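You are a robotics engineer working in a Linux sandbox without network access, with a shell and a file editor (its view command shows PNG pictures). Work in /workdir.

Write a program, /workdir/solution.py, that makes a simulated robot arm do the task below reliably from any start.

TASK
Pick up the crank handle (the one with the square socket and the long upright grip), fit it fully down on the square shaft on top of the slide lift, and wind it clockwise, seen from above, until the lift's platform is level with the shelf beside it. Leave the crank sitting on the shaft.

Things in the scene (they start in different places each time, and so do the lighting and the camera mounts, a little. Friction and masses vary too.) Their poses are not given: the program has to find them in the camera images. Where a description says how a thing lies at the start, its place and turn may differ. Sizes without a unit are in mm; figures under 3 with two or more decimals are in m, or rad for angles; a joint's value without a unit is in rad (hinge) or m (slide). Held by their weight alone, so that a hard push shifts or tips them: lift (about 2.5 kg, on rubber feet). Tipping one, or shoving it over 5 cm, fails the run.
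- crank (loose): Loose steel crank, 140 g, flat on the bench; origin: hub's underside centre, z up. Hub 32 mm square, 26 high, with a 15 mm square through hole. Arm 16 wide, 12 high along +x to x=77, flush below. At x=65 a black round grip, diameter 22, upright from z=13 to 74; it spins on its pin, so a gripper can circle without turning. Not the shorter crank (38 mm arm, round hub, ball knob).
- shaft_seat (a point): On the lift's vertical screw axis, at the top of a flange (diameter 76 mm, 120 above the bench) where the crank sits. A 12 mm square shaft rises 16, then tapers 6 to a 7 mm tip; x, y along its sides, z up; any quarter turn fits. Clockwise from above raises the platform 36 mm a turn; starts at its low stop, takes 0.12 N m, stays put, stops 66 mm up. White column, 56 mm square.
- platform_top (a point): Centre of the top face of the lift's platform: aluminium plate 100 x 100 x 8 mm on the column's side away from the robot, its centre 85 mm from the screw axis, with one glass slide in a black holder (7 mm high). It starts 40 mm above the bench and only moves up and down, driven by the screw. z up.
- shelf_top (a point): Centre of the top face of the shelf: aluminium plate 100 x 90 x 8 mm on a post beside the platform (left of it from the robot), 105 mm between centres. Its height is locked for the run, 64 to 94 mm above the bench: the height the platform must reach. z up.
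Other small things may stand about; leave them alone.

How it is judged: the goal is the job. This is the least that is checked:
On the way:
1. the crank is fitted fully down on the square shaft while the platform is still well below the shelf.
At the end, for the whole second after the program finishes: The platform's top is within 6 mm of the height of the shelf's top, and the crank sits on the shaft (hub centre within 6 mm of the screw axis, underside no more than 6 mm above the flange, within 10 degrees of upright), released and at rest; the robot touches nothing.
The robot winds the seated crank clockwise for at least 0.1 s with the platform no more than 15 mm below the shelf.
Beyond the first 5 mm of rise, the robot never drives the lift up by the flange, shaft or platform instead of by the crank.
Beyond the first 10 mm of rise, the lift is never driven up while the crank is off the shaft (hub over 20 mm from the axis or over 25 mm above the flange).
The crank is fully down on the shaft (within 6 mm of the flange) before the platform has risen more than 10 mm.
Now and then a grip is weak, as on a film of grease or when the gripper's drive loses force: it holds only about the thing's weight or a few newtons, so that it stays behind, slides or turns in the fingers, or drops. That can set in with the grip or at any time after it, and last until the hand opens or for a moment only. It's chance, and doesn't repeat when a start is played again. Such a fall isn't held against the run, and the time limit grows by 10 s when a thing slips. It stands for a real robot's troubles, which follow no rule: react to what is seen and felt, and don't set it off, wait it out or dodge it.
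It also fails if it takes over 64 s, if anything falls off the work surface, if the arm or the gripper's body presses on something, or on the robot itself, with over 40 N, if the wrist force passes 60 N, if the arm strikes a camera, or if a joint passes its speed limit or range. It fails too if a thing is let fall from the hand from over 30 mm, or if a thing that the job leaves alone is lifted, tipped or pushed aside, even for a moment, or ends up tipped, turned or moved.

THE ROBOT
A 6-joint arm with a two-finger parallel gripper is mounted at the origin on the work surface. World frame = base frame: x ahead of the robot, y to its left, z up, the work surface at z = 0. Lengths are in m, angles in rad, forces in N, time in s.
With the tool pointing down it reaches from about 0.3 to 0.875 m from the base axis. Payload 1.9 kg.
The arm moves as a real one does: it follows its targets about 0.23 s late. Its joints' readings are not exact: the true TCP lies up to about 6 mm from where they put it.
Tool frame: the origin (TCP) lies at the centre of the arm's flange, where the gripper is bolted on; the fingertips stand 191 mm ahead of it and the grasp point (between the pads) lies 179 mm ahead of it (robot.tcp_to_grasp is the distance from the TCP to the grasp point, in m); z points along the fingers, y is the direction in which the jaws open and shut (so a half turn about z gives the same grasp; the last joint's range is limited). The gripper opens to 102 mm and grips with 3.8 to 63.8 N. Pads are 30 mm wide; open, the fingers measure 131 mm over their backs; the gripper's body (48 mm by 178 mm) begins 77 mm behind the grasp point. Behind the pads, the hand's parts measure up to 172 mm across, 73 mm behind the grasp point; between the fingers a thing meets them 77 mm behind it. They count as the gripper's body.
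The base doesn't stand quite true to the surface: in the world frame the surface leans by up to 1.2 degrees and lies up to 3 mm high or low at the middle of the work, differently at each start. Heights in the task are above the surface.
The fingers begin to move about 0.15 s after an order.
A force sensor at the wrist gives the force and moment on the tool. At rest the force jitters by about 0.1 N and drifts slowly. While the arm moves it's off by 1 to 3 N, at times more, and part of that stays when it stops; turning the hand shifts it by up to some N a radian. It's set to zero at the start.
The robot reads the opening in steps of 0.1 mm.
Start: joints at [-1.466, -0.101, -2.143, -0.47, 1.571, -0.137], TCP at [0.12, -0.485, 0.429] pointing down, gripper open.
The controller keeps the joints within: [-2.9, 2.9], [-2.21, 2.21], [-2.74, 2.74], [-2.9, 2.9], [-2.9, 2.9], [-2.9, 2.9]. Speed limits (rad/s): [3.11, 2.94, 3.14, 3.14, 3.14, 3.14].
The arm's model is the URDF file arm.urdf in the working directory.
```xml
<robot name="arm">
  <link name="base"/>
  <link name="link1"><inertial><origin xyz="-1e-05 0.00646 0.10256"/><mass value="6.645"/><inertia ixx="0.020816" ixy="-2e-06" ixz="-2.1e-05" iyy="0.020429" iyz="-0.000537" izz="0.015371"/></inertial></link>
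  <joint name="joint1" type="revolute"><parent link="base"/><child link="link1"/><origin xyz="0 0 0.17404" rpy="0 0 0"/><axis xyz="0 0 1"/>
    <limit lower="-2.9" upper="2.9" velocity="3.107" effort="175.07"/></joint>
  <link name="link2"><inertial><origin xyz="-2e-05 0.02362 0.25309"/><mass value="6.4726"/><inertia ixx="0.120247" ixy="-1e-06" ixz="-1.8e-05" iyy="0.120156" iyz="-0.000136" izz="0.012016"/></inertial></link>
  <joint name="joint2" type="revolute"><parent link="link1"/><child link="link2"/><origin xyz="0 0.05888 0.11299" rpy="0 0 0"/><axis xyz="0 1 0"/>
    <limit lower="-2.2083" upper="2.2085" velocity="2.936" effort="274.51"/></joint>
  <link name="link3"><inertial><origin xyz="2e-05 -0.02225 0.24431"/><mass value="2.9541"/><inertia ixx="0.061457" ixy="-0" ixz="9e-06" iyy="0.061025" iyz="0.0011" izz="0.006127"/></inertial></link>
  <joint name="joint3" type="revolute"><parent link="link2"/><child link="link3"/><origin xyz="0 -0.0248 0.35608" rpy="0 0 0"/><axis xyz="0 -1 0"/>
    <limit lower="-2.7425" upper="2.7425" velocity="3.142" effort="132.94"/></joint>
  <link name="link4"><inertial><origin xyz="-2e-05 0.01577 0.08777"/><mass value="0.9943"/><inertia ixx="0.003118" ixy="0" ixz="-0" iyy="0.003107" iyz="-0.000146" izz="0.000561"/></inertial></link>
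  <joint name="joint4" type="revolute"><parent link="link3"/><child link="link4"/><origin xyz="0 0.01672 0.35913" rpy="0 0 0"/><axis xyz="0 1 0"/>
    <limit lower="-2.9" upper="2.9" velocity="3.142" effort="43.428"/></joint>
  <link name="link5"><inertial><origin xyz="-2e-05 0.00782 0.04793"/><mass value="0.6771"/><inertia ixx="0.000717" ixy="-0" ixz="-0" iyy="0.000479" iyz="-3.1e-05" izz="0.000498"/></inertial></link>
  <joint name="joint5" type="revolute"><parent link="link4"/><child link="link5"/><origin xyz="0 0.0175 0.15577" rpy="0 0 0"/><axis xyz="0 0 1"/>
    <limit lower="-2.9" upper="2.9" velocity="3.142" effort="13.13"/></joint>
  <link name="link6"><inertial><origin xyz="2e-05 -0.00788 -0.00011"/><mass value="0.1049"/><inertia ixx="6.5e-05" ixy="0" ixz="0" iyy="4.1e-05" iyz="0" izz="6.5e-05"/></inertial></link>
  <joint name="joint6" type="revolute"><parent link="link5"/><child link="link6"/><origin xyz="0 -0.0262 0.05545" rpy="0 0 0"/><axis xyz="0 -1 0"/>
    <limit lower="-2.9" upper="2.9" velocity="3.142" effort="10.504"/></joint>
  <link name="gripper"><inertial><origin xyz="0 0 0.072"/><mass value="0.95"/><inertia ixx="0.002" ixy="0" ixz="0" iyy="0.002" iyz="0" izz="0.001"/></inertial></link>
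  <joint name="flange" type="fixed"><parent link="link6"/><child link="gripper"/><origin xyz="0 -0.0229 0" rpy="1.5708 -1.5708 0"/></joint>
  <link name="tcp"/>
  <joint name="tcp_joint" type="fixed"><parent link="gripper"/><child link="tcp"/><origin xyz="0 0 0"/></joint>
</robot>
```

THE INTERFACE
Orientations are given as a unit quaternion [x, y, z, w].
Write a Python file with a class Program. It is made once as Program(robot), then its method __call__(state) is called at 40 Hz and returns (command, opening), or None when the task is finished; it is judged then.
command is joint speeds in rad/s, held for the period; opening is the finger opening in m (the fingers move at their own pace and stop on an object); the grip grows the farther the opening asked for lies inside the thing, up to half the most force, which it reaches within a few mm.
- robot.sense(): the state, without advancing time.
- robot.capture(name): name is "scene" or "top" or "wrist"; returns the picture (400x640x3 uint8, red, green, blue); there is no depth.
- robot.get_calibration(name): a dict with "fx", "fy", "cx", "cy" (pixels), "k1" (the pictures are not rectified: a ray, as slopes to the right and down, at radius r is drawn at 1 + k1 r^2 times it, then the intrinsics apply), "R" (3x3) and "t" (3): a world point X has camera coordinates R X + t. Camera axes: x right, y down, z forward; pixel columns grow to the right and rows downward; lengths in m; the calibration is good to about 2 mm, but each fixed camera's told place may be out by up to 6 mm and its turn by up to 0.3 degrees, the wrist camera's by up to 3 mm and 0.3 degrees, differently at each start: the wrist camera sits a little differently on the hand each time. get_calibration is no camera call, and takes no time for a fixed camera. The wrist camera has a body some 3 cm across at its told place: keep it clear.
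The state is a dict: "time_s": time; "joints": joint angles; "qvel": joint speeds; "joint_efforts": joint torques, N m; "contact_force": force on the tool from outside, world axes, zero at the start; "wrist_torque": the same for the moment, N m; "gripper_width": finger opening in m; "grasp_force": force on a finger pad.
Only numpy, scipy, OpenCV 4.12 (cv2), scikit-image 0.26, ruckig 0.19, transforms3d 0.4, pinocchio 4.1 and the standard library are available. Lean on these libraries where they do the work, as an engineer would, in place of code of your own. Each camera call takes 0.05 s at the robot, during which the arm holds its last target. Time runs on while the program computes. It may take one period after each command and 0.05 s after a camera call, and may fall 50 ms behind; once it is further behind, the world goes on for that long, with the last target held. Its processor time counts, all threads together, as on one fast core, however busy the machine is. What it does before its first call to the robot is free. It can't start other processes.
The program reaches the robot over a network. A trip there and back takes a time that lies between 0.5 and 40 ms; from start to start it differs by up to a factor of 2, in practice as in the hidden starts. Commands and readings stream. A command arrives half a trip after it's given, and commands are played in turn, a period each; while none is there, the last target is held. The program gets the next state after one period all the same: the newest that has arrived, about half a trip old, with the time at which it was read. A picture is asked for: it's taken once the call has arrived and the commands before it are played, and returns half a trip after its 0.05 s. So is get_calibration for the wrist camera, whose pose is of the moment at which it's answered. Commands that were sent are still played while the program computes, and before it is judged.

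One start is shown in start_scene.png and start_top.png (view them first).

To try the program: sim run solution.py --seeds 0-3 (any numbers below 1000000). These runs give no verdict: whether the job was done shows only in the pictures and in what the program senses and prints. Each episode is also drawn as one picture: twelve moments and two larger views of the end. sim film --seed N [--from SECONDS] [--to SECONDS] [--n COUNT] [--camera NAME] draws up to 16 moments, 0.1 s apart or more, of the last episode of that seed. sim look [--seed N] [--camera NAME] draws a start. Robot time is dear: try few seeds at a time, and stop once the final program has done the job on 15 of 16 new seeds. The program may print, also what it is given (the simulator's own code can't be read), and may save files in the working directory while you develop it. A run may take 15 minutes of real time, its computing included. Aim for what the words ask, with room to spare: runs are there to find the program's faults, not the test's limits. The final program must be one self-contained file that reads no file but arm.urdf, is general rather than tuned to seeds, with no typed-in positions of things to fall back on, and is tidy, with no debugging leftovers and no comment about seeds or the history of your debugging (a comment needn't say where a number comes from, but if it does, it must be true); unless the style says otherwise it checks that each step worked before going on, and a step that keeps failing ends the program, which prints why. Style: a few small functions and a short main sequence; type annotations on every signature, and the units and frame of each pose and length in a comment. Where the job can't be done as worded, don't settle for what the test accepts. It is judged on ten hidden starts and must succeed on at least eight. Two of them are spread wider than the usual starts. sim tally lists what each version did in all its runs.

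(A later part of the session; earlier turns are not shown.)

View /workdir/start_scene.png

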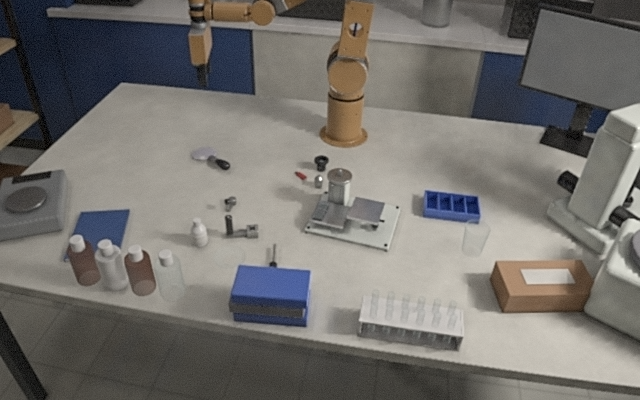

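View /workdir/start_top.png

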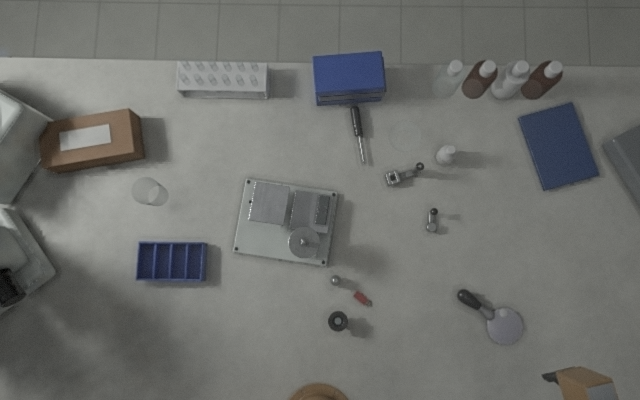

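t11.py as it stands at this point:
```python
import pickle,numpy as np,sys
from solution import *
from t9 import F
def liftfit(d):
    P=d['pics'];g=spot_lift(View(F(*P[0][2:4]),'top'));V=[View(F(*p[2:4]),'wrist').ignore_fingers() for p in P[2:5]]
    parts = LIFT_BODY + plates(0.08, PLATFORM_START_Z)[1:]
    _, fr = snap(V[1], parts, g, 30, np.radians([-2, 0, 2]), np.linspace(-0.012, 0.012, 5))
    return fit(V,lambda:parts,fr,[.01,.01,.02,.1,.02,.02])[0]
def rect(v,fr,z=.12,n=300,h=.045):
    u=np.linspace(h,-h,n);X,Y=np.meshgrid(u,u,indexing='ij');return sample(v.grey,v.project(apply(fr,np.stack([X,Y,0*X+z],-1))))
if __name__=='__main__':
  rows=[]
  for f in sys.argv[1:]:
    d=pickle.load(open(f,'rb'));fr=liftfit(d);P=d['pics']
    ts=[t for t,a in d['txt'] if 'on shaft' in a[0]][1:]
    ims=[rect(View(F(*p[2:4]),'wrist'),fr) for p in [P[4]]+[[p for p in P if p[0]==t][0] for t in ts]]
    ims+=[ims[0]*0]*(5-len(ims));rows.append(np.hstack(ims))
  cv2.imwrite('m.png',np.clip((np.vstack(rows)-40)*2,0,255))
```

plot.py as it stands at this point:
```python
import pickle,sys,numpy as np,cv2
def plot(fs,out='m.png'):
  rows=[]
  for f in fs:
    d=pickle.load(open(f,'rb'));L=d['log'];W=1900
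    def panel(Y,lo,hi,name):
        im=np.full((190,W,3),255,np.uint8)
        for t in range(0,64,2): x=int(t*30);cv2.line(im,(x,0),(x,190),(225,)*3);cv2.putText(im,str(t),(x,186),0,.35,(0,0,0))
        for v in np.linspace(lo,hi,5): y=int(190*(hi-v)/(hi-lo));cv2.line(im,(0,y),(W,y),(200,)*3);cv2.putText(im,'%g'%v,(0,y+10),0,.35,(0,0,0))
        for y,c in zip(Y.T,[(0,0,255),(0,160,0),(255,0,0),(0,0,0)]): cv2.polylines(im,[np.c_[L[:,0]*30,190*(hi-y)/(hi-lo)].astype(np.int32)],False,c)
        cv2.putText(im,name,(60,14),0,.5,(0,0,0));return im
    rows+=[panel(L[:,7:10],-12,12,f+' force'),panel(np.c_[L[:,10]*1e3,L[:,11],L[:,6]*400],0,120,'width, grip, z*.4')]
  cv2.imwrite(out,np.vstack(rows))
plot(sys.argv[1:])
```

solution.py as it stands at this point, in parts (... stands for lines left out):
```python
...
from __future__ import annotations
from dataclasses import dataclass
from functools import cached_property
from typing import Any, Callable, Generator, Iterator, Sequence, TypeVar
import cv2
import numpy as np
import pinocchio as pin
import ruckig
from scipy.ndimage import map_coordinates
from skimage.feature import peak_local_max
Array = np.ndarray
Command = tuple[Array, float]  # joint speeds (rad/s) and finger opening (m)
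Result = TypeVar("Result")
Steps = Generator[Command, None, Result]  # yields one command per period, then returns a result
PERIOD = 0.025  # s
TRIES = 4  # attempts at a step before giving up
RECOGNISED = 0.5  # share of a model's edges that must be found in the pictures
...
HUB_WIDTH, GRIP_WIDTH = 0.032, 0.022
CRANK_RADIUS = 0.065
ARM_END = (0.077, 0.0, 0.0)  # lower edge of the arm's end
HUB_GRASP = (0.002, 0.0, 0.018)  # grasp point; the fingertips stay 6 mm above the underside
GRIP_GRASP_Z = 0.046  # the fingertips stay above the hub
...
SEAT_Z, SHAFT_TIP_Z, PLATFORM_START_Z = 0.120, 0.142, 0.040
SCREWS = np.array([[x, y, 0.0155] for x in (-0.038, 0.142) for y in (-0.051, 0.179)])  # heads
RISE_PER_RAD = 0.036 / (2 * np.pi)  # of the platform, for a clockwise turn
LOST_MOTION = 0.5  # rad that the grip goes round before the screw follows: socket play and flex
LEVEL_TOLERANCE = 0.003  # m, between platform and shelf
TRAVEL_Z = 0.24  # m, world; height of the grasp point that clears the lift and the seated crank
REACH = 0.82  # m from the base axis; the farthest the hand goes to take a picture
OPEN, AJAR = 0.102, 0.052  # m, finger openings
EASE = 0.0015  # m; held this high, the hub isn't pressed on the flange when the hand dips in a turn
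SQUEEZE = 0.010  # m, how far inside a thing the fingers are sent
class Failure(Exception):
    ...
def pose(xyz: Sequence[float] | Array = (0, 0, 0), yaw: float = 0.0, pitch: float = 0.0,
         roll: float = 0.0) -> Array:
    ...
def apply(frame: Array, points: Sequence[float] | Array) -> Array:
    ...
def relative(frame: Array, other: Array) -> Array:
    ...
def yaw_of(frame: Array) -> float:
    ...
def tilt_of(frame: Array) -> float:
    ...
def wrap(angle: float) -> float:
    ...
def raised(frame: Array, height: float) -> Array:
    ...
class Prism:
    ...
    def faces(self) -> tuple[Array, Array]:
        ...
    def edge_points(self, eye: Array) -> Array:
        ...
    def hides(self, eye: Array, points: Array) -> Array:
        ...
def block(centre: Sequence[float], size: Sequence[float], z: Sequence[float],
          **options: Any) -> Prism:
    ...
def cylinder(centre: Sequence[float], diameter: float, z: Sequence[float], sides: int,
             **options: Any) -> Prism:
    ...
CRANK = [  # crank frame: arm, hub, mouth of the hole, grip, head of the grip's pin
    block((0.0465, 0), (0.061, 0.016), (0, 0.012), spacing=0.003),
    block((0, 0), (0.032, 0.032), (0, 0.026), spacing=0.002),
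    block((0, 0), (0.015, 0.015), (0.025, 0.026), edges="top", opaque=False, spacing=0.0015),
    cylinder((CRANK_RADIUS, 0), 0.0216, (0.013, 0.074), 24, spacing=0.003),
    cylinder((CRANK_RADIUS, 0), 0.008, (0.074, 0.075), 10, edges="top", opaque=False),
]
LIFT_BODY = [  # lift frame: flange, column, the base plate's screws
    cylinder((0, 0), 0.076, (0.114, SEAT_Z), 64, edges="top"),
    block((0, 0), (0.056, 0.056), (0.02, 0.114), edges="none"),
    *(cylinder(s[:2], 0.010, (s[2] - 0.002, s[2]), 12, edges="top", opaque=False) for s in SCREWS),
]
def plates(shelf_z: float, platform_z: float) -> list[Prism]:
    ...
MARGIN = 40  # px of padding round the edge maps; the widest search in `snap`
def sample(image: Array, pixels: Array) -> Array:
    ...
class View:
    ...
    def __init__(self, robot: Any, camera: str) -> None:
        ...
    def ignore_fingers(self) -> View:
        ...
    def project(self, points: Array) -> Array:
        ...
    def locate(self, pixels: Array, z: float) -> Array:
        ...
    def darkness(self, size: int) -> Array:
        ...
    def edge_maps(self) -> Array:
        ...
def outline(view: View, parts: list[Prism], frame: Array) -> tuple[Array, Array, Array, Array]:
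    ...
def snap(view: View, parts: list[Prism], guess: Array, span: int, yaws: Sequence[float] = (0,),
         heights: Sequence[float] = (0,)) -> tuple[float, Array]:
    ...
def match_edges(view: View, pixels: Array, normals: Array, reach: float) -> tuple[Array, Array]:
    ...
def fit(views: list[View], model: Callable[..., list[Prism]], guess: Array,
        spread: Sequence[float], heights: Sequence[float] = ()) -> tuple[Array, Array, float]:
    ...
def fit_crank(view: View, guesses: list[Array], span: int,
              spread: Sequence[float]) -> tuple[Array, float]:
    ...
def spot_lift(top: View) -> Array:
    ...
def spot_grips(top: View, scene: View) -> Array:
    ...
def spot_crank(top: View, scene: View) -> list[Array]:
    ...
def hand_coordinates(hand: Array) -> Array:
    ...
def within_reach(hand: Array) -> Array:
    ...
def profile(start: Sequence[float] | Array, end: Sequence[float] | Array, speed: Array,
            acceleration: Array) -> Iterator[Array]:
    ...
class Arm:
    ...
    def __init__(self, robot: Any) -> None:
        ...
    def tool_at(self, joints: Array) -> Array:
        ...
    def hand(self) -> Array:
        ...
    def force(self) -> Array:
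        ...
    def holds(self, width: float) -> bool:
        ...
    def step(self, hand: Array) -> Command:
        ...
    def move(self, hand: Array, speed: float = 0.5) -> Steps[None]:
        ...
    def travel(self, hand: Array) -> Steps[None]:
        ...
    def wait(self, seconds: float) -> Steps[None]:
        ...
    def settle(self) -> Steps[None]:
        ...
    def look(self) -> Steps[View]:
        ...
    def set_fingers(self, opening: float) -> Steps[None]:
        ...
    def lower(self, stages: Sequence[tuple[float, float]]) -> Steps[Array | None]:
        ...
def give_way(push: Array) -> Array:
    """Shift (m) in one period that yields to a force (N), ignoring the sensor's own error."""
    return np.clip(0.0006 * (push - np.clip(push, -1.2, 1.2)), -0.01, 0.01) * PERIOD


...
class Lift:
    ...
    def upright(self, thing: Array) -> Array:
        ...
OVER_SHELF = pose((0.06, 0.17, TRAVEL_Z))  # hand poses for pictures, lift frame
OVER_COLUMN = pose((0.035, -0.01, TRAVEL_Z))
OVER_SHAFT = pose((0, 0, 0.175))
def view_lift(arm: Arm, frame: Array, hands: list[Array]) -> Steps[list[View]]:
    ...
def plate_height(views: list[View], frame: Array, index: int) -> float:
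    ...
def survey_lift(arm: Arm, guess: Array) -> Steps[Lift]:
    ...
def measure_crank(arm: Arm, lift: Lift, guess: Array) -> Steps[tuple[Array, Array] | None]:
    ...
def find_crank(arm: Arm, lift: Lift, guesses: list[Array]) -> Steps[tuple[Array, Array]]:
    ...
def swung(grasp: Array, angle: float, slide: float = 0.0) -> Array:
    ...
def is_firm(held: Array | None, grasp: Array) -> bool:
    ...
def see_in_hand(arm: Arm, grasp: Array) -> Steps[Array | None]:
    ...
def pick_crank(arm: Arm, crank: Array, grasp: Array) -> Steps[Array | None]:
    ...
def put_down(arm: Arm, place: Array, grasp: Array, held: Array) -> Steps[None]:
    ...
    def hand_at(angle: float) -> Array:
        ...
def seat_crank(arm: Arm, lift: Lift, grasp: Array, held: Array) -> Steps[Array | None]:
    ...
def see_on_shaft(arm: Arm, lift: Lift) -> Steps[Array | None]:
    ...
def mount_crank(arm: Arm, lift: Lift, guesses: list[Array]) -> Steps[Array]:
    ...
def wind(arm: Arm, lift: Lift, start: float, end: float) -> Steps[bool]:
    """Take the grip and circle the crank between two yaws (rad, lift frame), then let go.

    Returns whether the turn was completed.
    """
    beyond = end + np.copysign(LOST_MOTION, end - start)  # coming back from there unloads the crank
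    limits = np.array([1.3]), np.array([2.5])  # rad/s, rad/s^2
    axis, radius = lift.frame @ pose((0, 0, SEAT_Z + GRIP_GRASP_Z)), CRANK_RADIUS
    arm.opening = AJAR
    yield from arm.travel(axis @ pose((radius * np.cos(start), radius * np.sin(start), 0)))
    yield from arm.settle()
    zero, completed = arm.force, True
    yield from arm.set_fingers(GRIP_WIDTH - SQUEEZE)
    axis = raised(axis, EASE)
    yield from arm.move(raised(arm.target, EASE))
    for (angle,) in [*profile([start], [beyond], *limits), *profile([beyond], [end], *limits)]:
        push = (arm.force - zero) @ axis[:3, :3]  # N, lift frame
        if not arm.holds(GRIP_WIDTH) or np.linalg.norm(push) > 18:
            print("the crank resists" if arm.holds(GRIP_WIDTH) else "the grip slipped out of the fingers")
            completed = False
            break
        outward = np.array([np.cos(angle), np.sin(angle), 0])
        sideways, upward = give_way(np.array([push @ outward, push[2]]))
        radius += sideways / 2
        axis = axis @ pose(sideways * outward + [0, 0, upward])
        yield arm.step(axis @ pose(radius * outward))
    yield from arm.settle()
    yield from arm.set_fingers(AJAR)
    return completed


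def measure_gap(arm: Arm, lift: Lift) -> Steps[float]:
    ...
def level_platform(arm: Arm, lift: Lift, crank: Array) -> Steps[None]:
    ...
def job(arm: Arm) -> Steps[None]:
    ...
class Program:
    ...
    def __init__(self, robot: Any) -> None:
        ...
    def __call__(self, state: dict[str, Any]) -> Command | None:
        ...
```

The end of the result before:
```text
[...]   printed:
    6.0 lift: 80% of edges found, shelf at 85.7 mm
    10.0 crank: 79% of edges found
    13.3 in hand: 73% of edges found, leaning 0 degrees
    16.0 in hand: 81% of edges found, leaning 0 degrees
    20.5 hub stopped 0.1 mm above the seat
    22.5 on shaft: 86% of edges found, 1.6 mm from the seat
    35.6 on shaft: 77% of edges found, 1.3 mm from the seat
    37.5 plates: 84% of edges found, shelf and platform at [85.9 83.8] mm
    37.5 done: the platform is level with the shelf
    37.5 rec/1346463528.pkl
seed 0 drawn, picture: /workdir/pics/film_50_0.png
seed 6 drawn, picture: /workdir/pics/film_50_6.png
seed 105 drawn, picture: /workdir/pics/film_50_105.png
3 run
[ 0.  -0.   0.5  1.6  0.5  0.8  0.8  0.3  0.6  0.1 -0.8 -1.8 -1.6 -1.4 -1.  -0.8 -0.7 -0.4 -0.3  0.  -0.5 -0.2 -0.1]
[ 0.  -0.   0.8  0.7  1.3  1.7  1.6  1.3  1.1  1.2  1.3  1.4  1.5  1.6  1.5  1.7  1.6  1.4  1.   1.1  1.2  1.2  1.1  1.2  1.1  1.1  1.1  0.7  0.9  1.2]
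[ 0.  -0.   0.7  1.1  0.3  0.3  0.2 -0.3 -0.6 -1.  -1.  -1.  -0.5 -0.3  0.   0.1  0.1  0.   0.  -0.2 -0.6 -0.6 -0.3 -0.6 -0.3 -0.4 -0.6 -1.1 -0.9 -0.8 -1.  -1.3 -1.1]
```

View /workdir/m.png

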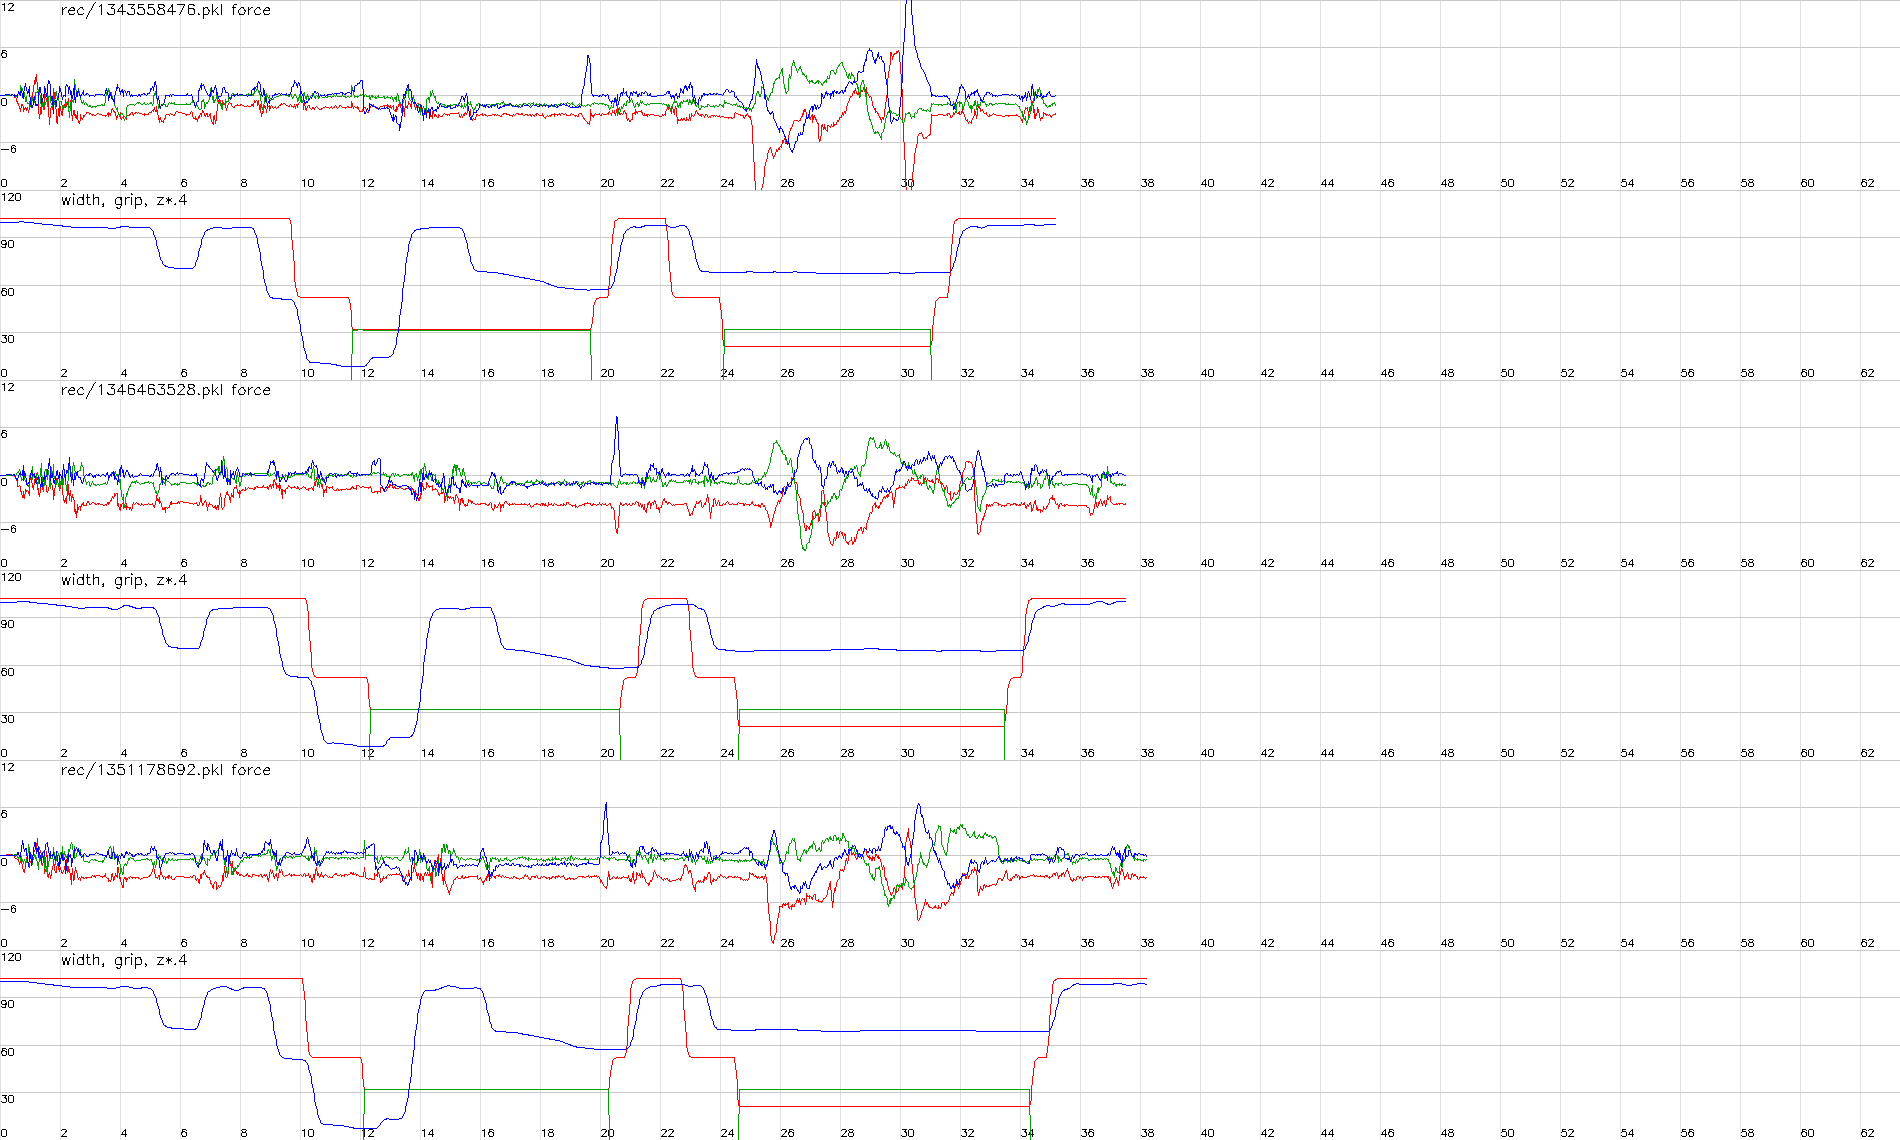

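```bash
cd /workdir; python3 - <<'E'
from t11 import *
np.set_printoptions(precision=1,suppress=True,linewidth=200)
d=pickle.load(open('rec/1343558476.pkl','rb'));fr=liftfit(d);L=d['log'];k=np.nonzero((L[:,0]>23.9)&(L[:,0]<31))[0][::4]
T=apply(np.linalg.inv(fr),L[k,1:4]);P=apply(np.linalg.inv(fr),L[k,4:7]);f=(L[k,7:10]-L[k[0],7:10])@fr[:3,:3];an=np.arctan2(P[:,1],P[:,0])
print(np.c_[L[k,0],np.hypot(*T[:,:2].T)*1e3,np.degrees(np.arctan2(T[:,1],T[:,0])),T[:,2]*1e3,np.hypot(*P[:,:2].T)*1e3,np.degrees(an),P[:,2]*1e3,f[:,0]*np.cos(an)+f[:,1]*np.sin(an),-f[:,0]*np.sin(an)+f[:,1]*np.cos(an),f[:,2]])
E
```

```text
[[  23.9   64.7  179.7  166.3   64.   179.7  167.3    0.    -0.     0. ]
 [  24.    64.7  179.7  166.3   64.1  179.7  167.2    0.1   -0.2   -0.1]
 [  24.1   64.7  179.7  166.3   64.1  179.7  167.1   -0.     0.2   -0.1]
 [  24.2   64.7  179.7  166.3   64.1  179.8  167.1    0.1   -0.4    0.4]
 [  24.3   64.7  179.7  167.1   64.1  179.8  167.1    0.1   -0.4    0.2]
 [  24.4   64.7  179.7  167.8   64.1  179.8  167.1    0.3   -0.1    0.3]
 [  24.5   64.7  179.3  167.8   64.2  179.8  167.1   -0.5   -0.1   -0.5]
 [  24.6   64.7  177.5  167.8   64.6  179.7  167.2   -0.2    0.    -0.8]
 [  24.7   64.7  174.2  167.8   64.7  179.3  167.6   -0.1    0.    -1.1]
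 [  24.8   64.7  169.6  167.8   64.5  177.9  168.1    0.3    0.2   -2. ]
 [  24.9   64.7  163.5  167.8   64.2  175.2  168.7   -0.3    0.4   -1.8]
 [  25.    64.7  156.2  167.8   64.   171.1  168.7    0.     0.3   -1.3]
 [  25.1   64.8  148.7  167.8   64.1  165.7  168.3    4.2    1.2    0.4]
 [  25.2   65.5  141.2  167.9   64.8  159.1  167.7   12.     3.     4.3]
 [  25.3   66.2  133.8  168.1   65.2  152.   167.6   10.2    3.9    3.3]
 [  25.4   66.8  126.5  168.1   65.6  144.7  167.6    8.7    3.2    1.3]
 [  25.5   67.1  119.2  168.2   66.1  137.4  167.8    5.3    3.1   -0.3]
 [  25.6   67.3  111.9  168.1   66.6  130.2  167.9    3.4    2.9   -2.3]
 [  25.7   67.3  104.6  168.1   66.9  123.   168.     3.7    2.5   -2.4]
 [  25.8   67.4   97.3  168.    67.1  115.7  168.     4.7    3.2   -3.4]
 [  25.9   67.5   90.   167.8   67.5  108.5  167.9    4.7    3.1   -4.1]
 [  26.    67.6   82.7  167.6   67.7  101.4  167.8    4.8    2.9   -4.1]
 [  26.1   67.7   75.4  167.4   68.    94.2  167.6    3.8    3.    -4.8]
 [  26.2   67.5   68.1  167.1   68.2   87.1  167.4    1.4    3.3   -5.8]
 [  26.3   67.3   60.8  166.8   68.1   79.7  167.5    3.5    2.7   -6.7]
 [  26.4   67.2   53.4  166.4   67.9   72.2  167.7    4.5    2.8   -7.4]
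 [  26.5   67.2   46.1  166.    67.7   64.7  167.8    4.3    2.6   -6.1]
 [  26.6   67.    38.7  165.7   67.6   57.3  167.6    3.4    3.    -5.1]
 [  26.7   66.8   31.3  165.5   67.3   49.7  167.4    3.5    3.    -5.2]
 [  26.8   66.6   23.9  165.2   67.1   42.2  167.2    3.3    2.4   -4. ]
 [  26.9   66.4   16.5  165.1   66.9   34.8  167.     1.8    2.8   -3.2]
 [  27.    66.1    9.   165.    66.6   27.4  166.7    1.1    3.    -2. ]
 [  27.1   65.8    1.5  164.9   66.4   20.   166.4    0.9    2.9   -2. ]
 [  27.2   65.6   -6.   164.9   66.1   12.7  166.2    0.2    3.    -2.1]
 [  27.3   65.2  -13.6  164.8   65.9    5.3  165.9   -2.8    3.4   -1.7]
 [  27.4   64.8  -21.2  164.8   65.6   -2.1  165.4   -1.2    2.5   -0.1]
 [  27.5   64.5  -28.8  164.7   65.2   -9.5  165.3   -2.     2.9   -0. ]
 [  27.6   64.1  -36.5  164.7   64.7  -16.9  165.4   -2.1    3.     0.1]
 [  27.7   63.7  -44.2  164.7   64.2  -24.4  165.5   -2.8    3.7   -0.2]
 [  27.8   63.3  -51.9  164.7   63.8  -32.   165.5   -3.2    3.     0.4]
 [  27.9   63.   -59.7  164.7   63.4  -39.6  165.6   -3.5    3.3    0.2]
 [  28.    62.7  -67.5  164.7   63.   -47.2  165.7   -4.     3.6    0. ]
 [  28.1   62.4  -75.4  164.7   62.7  -54.9  165.8   -3.9    3.     0. ]
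 [  28.2   62.2  -83.2  164.7   62.4  -62.5  165.9   -3.3    2.7    0.8]
 [  28.3   62.1  -91.1  164.7   62.1  -70.2  166.1   -3.1    3.2    1.6]
 [  28.4   62.1  -98.9  164.7   61.9  -78.   166.2   -3.2    3.4    1.1]
 [  28.5   62.1 -106.8  164.8   61.7  -85.8  166.2   -2.9    3.8    1.3]
 [  28.6   62.3 -114.6  164.8   61.6  -93.6  166.3   -2.5    2.8    2.8]
 [  28.7   62.6 -122.4  164.9   61.7 -101.4  166.3   -3.4    2.7    2.6]
 [  28.8   62.7 -130.1  165.1   61.9 -109.1  166.3   -3.5    2.8    3.5]
 [  28.9   63.1 -137.8  165.3   61.9 -116.8  166.4   -1.     2.9    5.1]
 [  29.    63.6 -145.5  165.6   62.  -124.6  166.5   -0.     3.1    5.4]
 [  29.1   64.1 -153.1  165.9   62.2 -132.3  166.6    1.3    2.9    4.4]
 [  29.2   64.7 -160.4  166.1   62.5 -140.1  166.7    1.6    2.9    4.2]
 [  29.3   65.2 -166.6  166.3   62.8 -147.9  166.7    2.1    3.1    4.5]
 [  29.4   65.6 -171.4  166.5   63.2 -155.7  166.7    1.5    3.     4.1]
 [  29.5   65.8 -174.7  166.7   63.6 -162.7  166.8   -0.7    2.2    2.3]
 [  29.6   65.8 -176.5  166.7   64.1 -168.3  166.9   -5.1    1.9   -1.3]
 [  29.7   65.3 -177.1  166.6   64.4 -172.3  167.2   -7.9    1.8   -3.9]
 [  29.8   64.7 -177.1  166.5   64.7 -174.9  167.1   -7.8    1.8   -3.2]
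 [  29.9   64.1 -176.4  166.3   64.8 -176.3  167.1   -8.     1.7   -3.5]
 [  30.    63.4 -174.3  166.3   64.9 -176.8  166.8   -6.2    1.8   -1.3]
 [  30.1   63.1 -170.6  166.4   64.6 -176.8  166.6    2.1    2.     5.7]
 [  30.2   63.3 -165.5  166.9   64.2 -175.8  166.5   10.1    0.2   12.4]
 [  30.3   63.4 -164.1  167.1   63.7 -173.2  166.6   12.1   -0.8   13.5]
 [  30.4   63.4 -164.1  167.1   63.5 -169.5  166.8    7.6   -0.1    9.6]
 [  30.5   63.4 -164.1  167.1   63.5 -167.   166.9    4.4   -0.2    5.9]
 [  30.6   63.4 -164.1  167.1   63.5 -166.   167.     2.4   -0.2    4.5]
 [  30.7   63.4 -164.1  167.1   63.5 -165.5  167.     2.1   -0.2    3.2]
 [  30.8   63.4 -164.1  167.1   63.4 -165.   167.1    2.8   -0.2    2.7]
 [  30.9   63.4 -164.1  167.1   63.3 -164.7  167.1    2.6   -0.3    1.6]]
```

```bash
cd /workdir; sed -i 's/np.clip(0.0006 \* (push/np.clip(0.00025 * (push/; s/np.linalg.norm(push) > 18/np.linalg.norm(push) > 22/' solution.py
mv rec/* old; cat solution.py wrap.txt > dev.py; sim run dev.py --seeds 105,0,102 | grep -v 'edges\|drawn'; python3 plot.py rec/*; sed -n '390,560p;730,822p' solution.py
```

View /workdir/m.png

```text
seed 105: ran (45.71 s, 1.05 s of it while the program computed)
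  peaks (forces smoothed over 0.04 s; joint_speed as a share of its limit): {'wrist_N': 21.18, 'joint_speed': 0.4}
  printed:
    28.3 hub stopped 0.1 mm above the seat
    44.0 done: the platform is level with the shelf
    44.0 rec/1495408563.pkl
seed 0: ran (39.13 s, 0.92 s of it while the program computed)
  peaks (forces smoothed over 0.04 s; joint_speed as a share of its limit): {'wrist_N': 15.79, 'joint_speed': 0.45}
  printed:
    20.4 hub stopped -0.2 mm above the seat
    37.5 done: the platform is level with the shelf
    37.5 rec/1467446627.pkl
seed 102: ran (39.67 s, 1.27 s of it while the program computed)
  peaks (forces smoothed over 0.04 s; joint_speed as a share of its limit): {'wrist_N': 12.64, 'joint_speed': 0.39}
  printed:
    21.4 hub stopped -0.1 mm above the seat
    38.0 done: the platform is level with the shelf
    38.0 rec/1465947078.pkl
3 run

# ---------------------------------------------------------------- motion

def hand_coordinates(hand: Array) -> Array:
    """A hand pose as radius, z (m), bearing, yaw from that bearing, pitch and roll (rad)."""
    x, y, z = hand[:3, 3]
    roll, pitch, yaw = pin.rpy.matrixToRpy(hand[:3, :3].copy())
    return np.array([np.hypot(x, y), z, np.arctan2(y, x), wrap(yaw - np.arctan2(y, x)), pitch, roll])


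def within_reach(hand: Array) -> Array:
    """The hand pose, drawn towards the base if it is too far out."""
    radius = np.hypot(*hand[:2, 3])
    return pose(hand[:3, 3] * [1, 1, 0] * min(0.0, REACH / radius - 1)) @ hand


def profile(start: Sequence[float] | Array, end: Sequence[float] | Array, speed: Array,
            acceleration: Array) -> Iterator[Array]:
    """A jerk-limited move of some coordinates from rest to rest, one point per period."""
    request = ruckig.InputParameter(len(start))
    request.current_position, request.target_position = list(start), list(end)
    request.max_velocity, request.max_acceleration = list(speed), list(acceleration)
    request.max_jerk = list(10 * acceleration)
    request.synchronization = ruckig.Synchronization.Phase
    trajectory = ruckig.Trajectory(len(start))
    ruckig.Ruckig(len(start)).calculate(request, trajectory)
    for time in np.arange(PERIOD, trajectory.duration + PERIOD, PERIOD):
        yield np.array(trajectory.at_time(min(time, trajectory.duration))[0])


class Arm:
    """Cartesian control of the hand frame."""

    def __init__(self, robot: Any) -> None:
        self.robot = robot
        self.model = pin.buildModelFromUrdf("arm.urdf")
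        self.data = self.model.createData()
        self.tcp = self.model.getFrameId("tcp")
        self.hand_in_tool = pose((0, 0, robot.tcp_to_grasp), roll=np.pi)
        self.state = robot.sense()
        self.joints = np.array(self.state["joints"])  # rad; the controller's target
        self.target = self.hand  # the hand pose last sent
        self.home = self.hand  # a hand pose that leaves the fixed cameras a clear view
        self.opening = OPEN  # m

    def tool_at(self, joints: Array) -> Array:
        """Pose of the TCP for these joint angles (rad)."""
        pin.framesForwardKinematics(self.model, self.data, joints)
        return self.data.oMf[self.tcp].homogeneous.copy()

    @property
    def hand(self) -> Array:
        """Pose of the hand as the joints read now."""
        return self.tool_at(np.array(self.state["joints"])) @ self.hand_in_tool

    @property
    def force(self) -> Array:
        """Force on the tool (N, world axes)."""
        return np.array(self.state["contact_force"])

    def holds(self, width: float) -> bool:
        """Whether the fingers rest on something this wide (m)."""
        return abs(self.state["gripper_width"] - width) < 0.004

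    def step(self, hand: Array) -> Command:
        """The command that takes the target to a nearby hand pose in one period."""
        goal, joints = hand @ np.linalg.inv(self.hand_in_tool), self.joints.copy()
        for _ in range(3):
            tool = self.tool_at(joints)
            error = np.r_[goal[:3, 3] - tool[:3, 3], pin.log3(goal[:3, :3] @ tool[:3, :3].T)]
            joints += np.linalg.solve(pin.computeFrameJacobian(
                self.model, self.data, joints, self.tcp, pin.LOCAL_WORLD_ALIGNED), error)
        if (abs(joints) > self.model.upperPositionLimit - 0.02).any():
            raise Failure("a pose is out of the arm's reach")
        speeds = (joints - self.joints) / PERIOD
        speeds /= max(1.0, abs(speeds).max() / 2.6)
        self.joints += speeds * PERIOD
        self.target = hand
        return speeds, self.opening

    def move(self, hand: Array, speed: float = 0.5) -> Steps[None]:
        """Move to a hand pose at about `speed` (m/s), on an arc round the base."""
        for radius, z, bearing, yaw, pitch, roll in profile(
                hand_coordinates(self.target), hand_coordinates(hand),
                np.array([speed, speed, 2 * speed, 2, 1, 1]), np.array([1.5, 1.5, 2.5, 6, 3, 3])):
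            yield self.step(pose(yaw=bearing) @ pose((radius, 0, z), yaw, pitch, roll))

    def travel(self, hand: Array) -> Steps[None]:
        """Go to a pose without moving sideways below the travel height."""
        if self.target[2, 3] < TRAVEL_Z - 0.005:
            yield from self.move(raised(self.target, TRAVEL_Z - self.target[2, 3]))
        yield from self.move(raised(hand, max(0.0, TRAVEL_Z - hand[2, 3])))
        yield from self.move(hand)

    def wait(self, seconds: float) -> Steps[None]:
        """Hold the target."""
        for _ in range(round(seconds / PERIOD)):
            yield np.zeros(6), self.opening

    def settle(self) -> Steps[None]:
        """Wait until the arm has caught up with its target and stands still."""
        yield from self.wait(0.25)
        for _ in range(30):
            if np.abs(self.state["qvel"]).max() < 0.008:
                break
            yield from self.wait(PERIOD)

    def look(self) -> Steps[View]:
        """Come to rest; returns the wrist camera's view."""
        yield from self.settle()
        return View(self.robot, "wrist")

    def set_fingers(self, opening: float) -> Steps[None]:
        """Send the fingers to an opening (m) and wait until they stop."""
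        self.opening = opening
        yield from self.wait(0.25)
        for _ in range(20):
            width = self.state["gripper_width"]
            yield from self.wait(0.1)
            if abs(self.state["gripper_width"] - width) < 0.0003:
                break

    def lower(self, stages: Sequence[tuple[float, float]]) -> Steps[Array | None]:
        """Go down in stages of (depth in m, speed in m/s), giving way sideways, until a touch.

        Returns the hand's pose at the touch, or None if there was none.
        """
        yield from self.settle()
        zero = self.force
        drops = [speed * PERIOD for depth, speed in stages for _ in range(round(depth / speed / PERIOD))]
        for drop in drops + [0.0] * 10:  # the arm is still catching up in the last periods
            push = self.force - zero
            if push[2] > 3.5:
                touch = self.hand
                yield self.step(raised(self.target, touch[2, 3] + 0.001 - self.target[2, 3]))
                return touch
            yield self.step(pose(give_way(push) * [1, 1, 0] - [0, 0, drop]) @ self.target)
        return None


def give_way(push: Array) -> Array:
    """Shift (m) in one period that yields to a force (N), ignoring the sensor's own error."""
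    return np.clip(0.00025 * (push - np.clip(push, -1.2, 1.2)), -0.01, 0.01) * PERIOD


# ---------------------------------------------------------------- the job

@dataclass
class Lift:
    """What is known of the lift."""
    frame: Array  # pose of the lift frame
    shelf_z: float  # m, lift frame

    def upright(self, thing: Array) -> Array:
        """The pose with its z axis set square to the bench."""
        local = relative(self.frame, thing)
        return self.frame @ pose(local[:3, 3], yaw_of(local))


OVER_SHELF = pose((0.06, 0.17, TRAVEL_Z))  # hand poses for pictures, lift frame
OVER_COLUMN = pose((0.035, -0.01, TRAVEL_Z))
OVER_SHAFT = pose((0, 0, 0.175))


def view_lift(arm: Arm, frame: Array, hands: list[Array]) -> Steps[list[View]]:
    """Returns wrist views from these hand poses, which are given in the lift's frame."""
    views = []
    for hand in hands:
        yield from arm.move(within_reach(frame @ hand))
        views.append((yield from arm.look()).ignore_fingers())
    return views
        if held is not None:
            yield from put_down(arm, place, grasp, held)
    raise Failure("the crank could not be fitted on the shaft")


def wind(arm: Arm, lift: Lift, start: float, end: float) -> Steps[bool]:
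    """Take the grip and circle the crank between two yaws (rad, lift frame), then let go.

    Returns whether the turn was completed.
    """
    beyond = end + np.copysign(LOST_MOTION, end - start)  # coming back from there unloads the crank
    limits = np.array([1.3]), np.array([2.5])  # rad/s, rad/s^2
    axis, radius = lift.frame @ pose((0, 0, SEAT_Z + GRIP_GRASP_Z)), CRANK_RADIUS
    arm.opening = AJAR
    yield from arm.travel(axis @ pose((radius * np.cos(start), radius * np.sin(start), 0)))
    yield from arm.settle()
    zero, completed = arm.force, True
    yield from arm.set_fingers(GRIP_WIDTH - SQUEEZE)
    axis = raised(axis, EASE)
    yield from arm.move(raised(arm.target, EASE))
    for (angle,) in [*profile([start], [beyond], *limits), *profile([beyond], [end], *limits)]:
        push = (arm.force - zero) @ axis[:3, :3]  # N, lift frame
        if not arm.holds(GRIP_WIDTH) or np.linalg.norm(push) > 22:
            print("the crank resists" if arm.holds(GRIP_WIDTH) else "the grip slipped out of the fingers")
            completed = False
            break
        outward = np.array([np.cos(angle), np.sin(angle), 0])
        sideways, upward = give_way(np.array([push @ outward, push[2]]))
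        radius += sideways / 2
        axis = axis @ pose(sideways * outward + [0, 0, upward])
        yield arm.step(axis @ pose(radius * outward))
    yield from arm.settle()
    yield from arm.set_fingers(AJAR)
    return completed


def measure_gap(arm: Arm, lift: Lift) -> Steps[float]:
    """Returns how far (m) the platform is seen to be below the shelf."""
    views = yield from view_lift(arm, lift.frame, [OVER_COLUMN, OVER_SHELF])
    _, heights, found = fit(views, lambda *z: plates(*z) + LIFT_BODY, lift.frame,
                            [0.002, 0.002, 0.002, 0.01, 0.003, 0.003, 0.002, 0.01],
                            (lift.shelf_z, plate_height(views, lift.frame, 1)))
    print(f"plates: {found:.0%} of edges found, shelf and platform at {np.round(1000 * heights, 1)} mm")
    if found < RECOGNISED:
        raise Failure("the lift is no longer where it was")
    return heights[0] - heights[1]


def level_platform(arm: Arm, lift: Lift, crank: Array) -> Steps[None]:
    """Wind the seated crank (lift frame) until the platform is seen level with the shelf."""
    goal = yaw_of(crank) - (lift.shelf_z - PLATFORM_START_Z) / RISE_PER_RAD  # rad; clockwise raises
    for _ in range(TRIES):
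        completed = yield from wind(arm, lift, yaw_of(crank), goal)
        crank = yield from see_on_shaft(arm, lift)
        if crank is None:
            raise Failure("the crank no longer sits on the shaft")
        gap = yield from measure_gap(arm, lift)
        if abs(gap) < LEVEL_TOLERANCE:
            return
        seen_goal = yaw_of(crank) - gap / RISE_PER_RAD
        # After a slip the crank is anywhere in its play, so the gap only counts the turns left.
        goal = seen_goal if completed else seen_goal + wrap(goal - seen_goal)
    raise Failure("the platform could not be brought level with the shelf")


def job(arm: Arm) -> Steps[None]:
    """The main sequence."""
    top, scene = View(arm.robot, "top"), View(arm.robot, "scene")
    guesses = spot_crank(top, scene)
    lift = yield from survey_lift(arm, spot_lift(top))
    crank = yield from mount_crank(arm, lift, guesses)
    yield from level_platform(arm, lift, crank)
    print("done: the platform is level with the shelf")


class Program:
    """Plays the job one command at a time."""

    def __init__(self, robot: Any) -> None:
        cv2.setNumThreads(1)
        self.arm = Arm(robot)
        self.steps = job(self.arm)

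    def __call__(self, state: dict[str, Any]) -> Command | None:
        self.arm.state = state
        try:
            return next(self.steps, None)
        except Failure as failure:
            print(f"stopped: {failure}")
            return None
```

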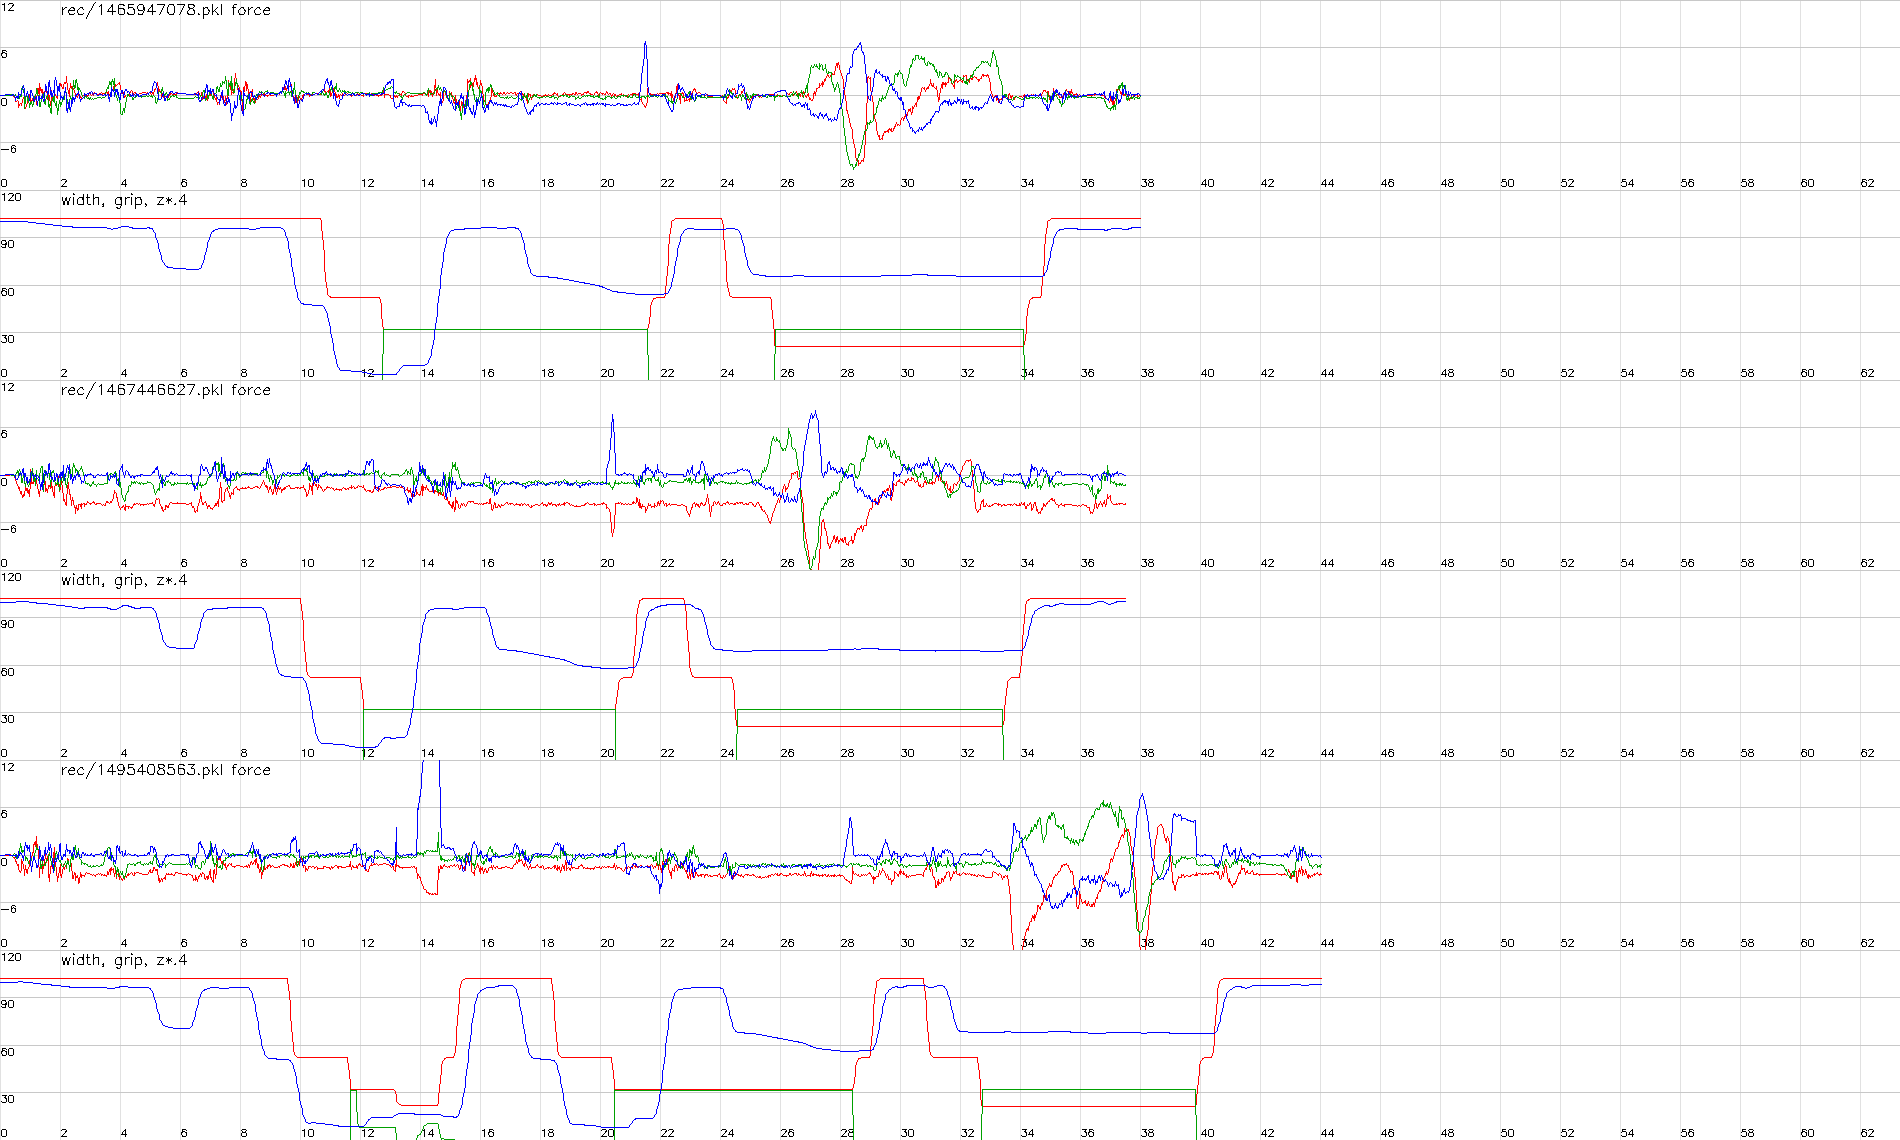

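```bash
cd /workdir; python3 -c "
import pickle,numpy as np
np.set_printoptions(precision=1,suppress=True,linewidth=200)
d=pickle.load(open('rec/1495408563.pkl','rb'));print(d['txt'][:6]);L=d['log'];k=(L[:,0]>11.5)&(L[:,0]<15);print(np.c_[L[k,0],L[k,3]*1e3,L[k,6]*1e3,L[k,7:10],L[k,10]*1e3,L[k,11]][::4])"; sim film --seed 105 --from 11.6 --to 15 --n 12 --camera wrist
```

View /workdir/pics/part_3_105.png

```text
[(5.8583, ('lift: 77% of edges found, shelf at 72.4 mm',)), (9.35, ('crank: 78% of edges found',)), (12.6667, ('in hand: 73% of edges found, leaning 1 degrees',)), (18.15, ('crank: 80% of edges found',)), (21.4417, ('in hand: 83% of edges found, leaning 1 degrees',)), (23.6917, ('in hand: 91% of edges found, leaning 1 degrees',))]
[[11.5 20.3 21.  -1.6 -0.1  0.1 51.9  0. ]
 [11.6 20.3 21.1 -1.5 -0.2  0.3 47.1  0. ]
 [11.7 20.3 21.1 -1.9  0.5  0.5 32.  31.6]
 [11.8 20.3 21.1 -1.6 -0.2  1.4 32.  31.6]
 [11.9 21.3 21.1 -1.7 -0.   0.7 32.  11.9]
 [12.  29.3 21.1 -1.2  0.   0.7 32.   8.1]
 [12.1 35.1 21.8 -1.3  0.  -1.3 32.   8. ]
 [12.2 35.3 26.7 -1.9 -0.5 -0.6 32.   8. ]
 [12.3 35.3 33.1 -1.6 -0.1 -0.4 32.   8. ]
 [12.4 35.3 35.7 -1.3 -0.2 -0.9 31.9  8. ]
 [12.5 35.3 35.8 -1.2 -0.3  0.4 31.9  8. ]
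 [12.6 35.3 35.7 -1.3 -0.3  0.6 31.9  8. ]
 [12.9 36.3 35.6 -1.2 -0.4 -0.5 31.9  8. ]
 [13.  40.7 35.6 -1.4 -0.3 -0.8 31.9  8. ]
 [13.1 41.1 36.3 -1.5 -0.5 -1.3 31.9  8. ]
 [13.2 41.1 38.7 -2.1 -0.3 -0.3 30.7  7.8]
 [13.3 41.1 41.3 -1.3 -0.2  0.2 23.1  0. ]
 [13.4 41.1 41.5 -1.6 -0.4 -0.2 22.1  0. ]
 [13.5 40.9 41.4 -1.6 -0.3 -0.  22.   0. ]
 [13.6 40.1 41.4 -1.6 -0.2  0.  22.   0. ]
 [13.7 39.3 41.5 -1.6 -0.3  0.  22.   0. ]
 [13.8 38.5 41.3 -1.5 -0.1 -0.1 22.   0. ]
 [13.9 37.7 40.6 -1.6 -0.2 -0.  22.   0. ]
 [14.  35.2 40.4 -2.8  0.1  7.4 22.   3.8]
 [14.1 35.7 40.3 -3.7  0.1 11.5 22.   5.8]
 [14.2 35.7 40.2 -4.3  0.2 18.8 21.8  9.4]
 [14.3 35.7 40.2 -4.8  0.6 20.4 21.6 10.2]
 [14.4 35.7 40.2 -5.   0.4 20.6 21.6 10.3]
 [14.5 35.7 40.2 -4.9  0.4 20.9 21.6 10.4]
 [14.6 35.7 40.2 -5.   0.5 20.9 21.6 10.5]
 [14.7 35.7 39.9 -1.4 -0.6  5.2 38.1  2.2]
 [14.8 35.7 37.8 -1.4 -0.6  1.3 50.3  0.6]
 [14.9 35.7 36.8 -1.5 -0.8  0.8 51.8  0.4]
 [15.  35.7 36.5 -1.6 -0.6  1.  51.9  0.4]]
picture: /workdir/pics/part_3_105.png
```

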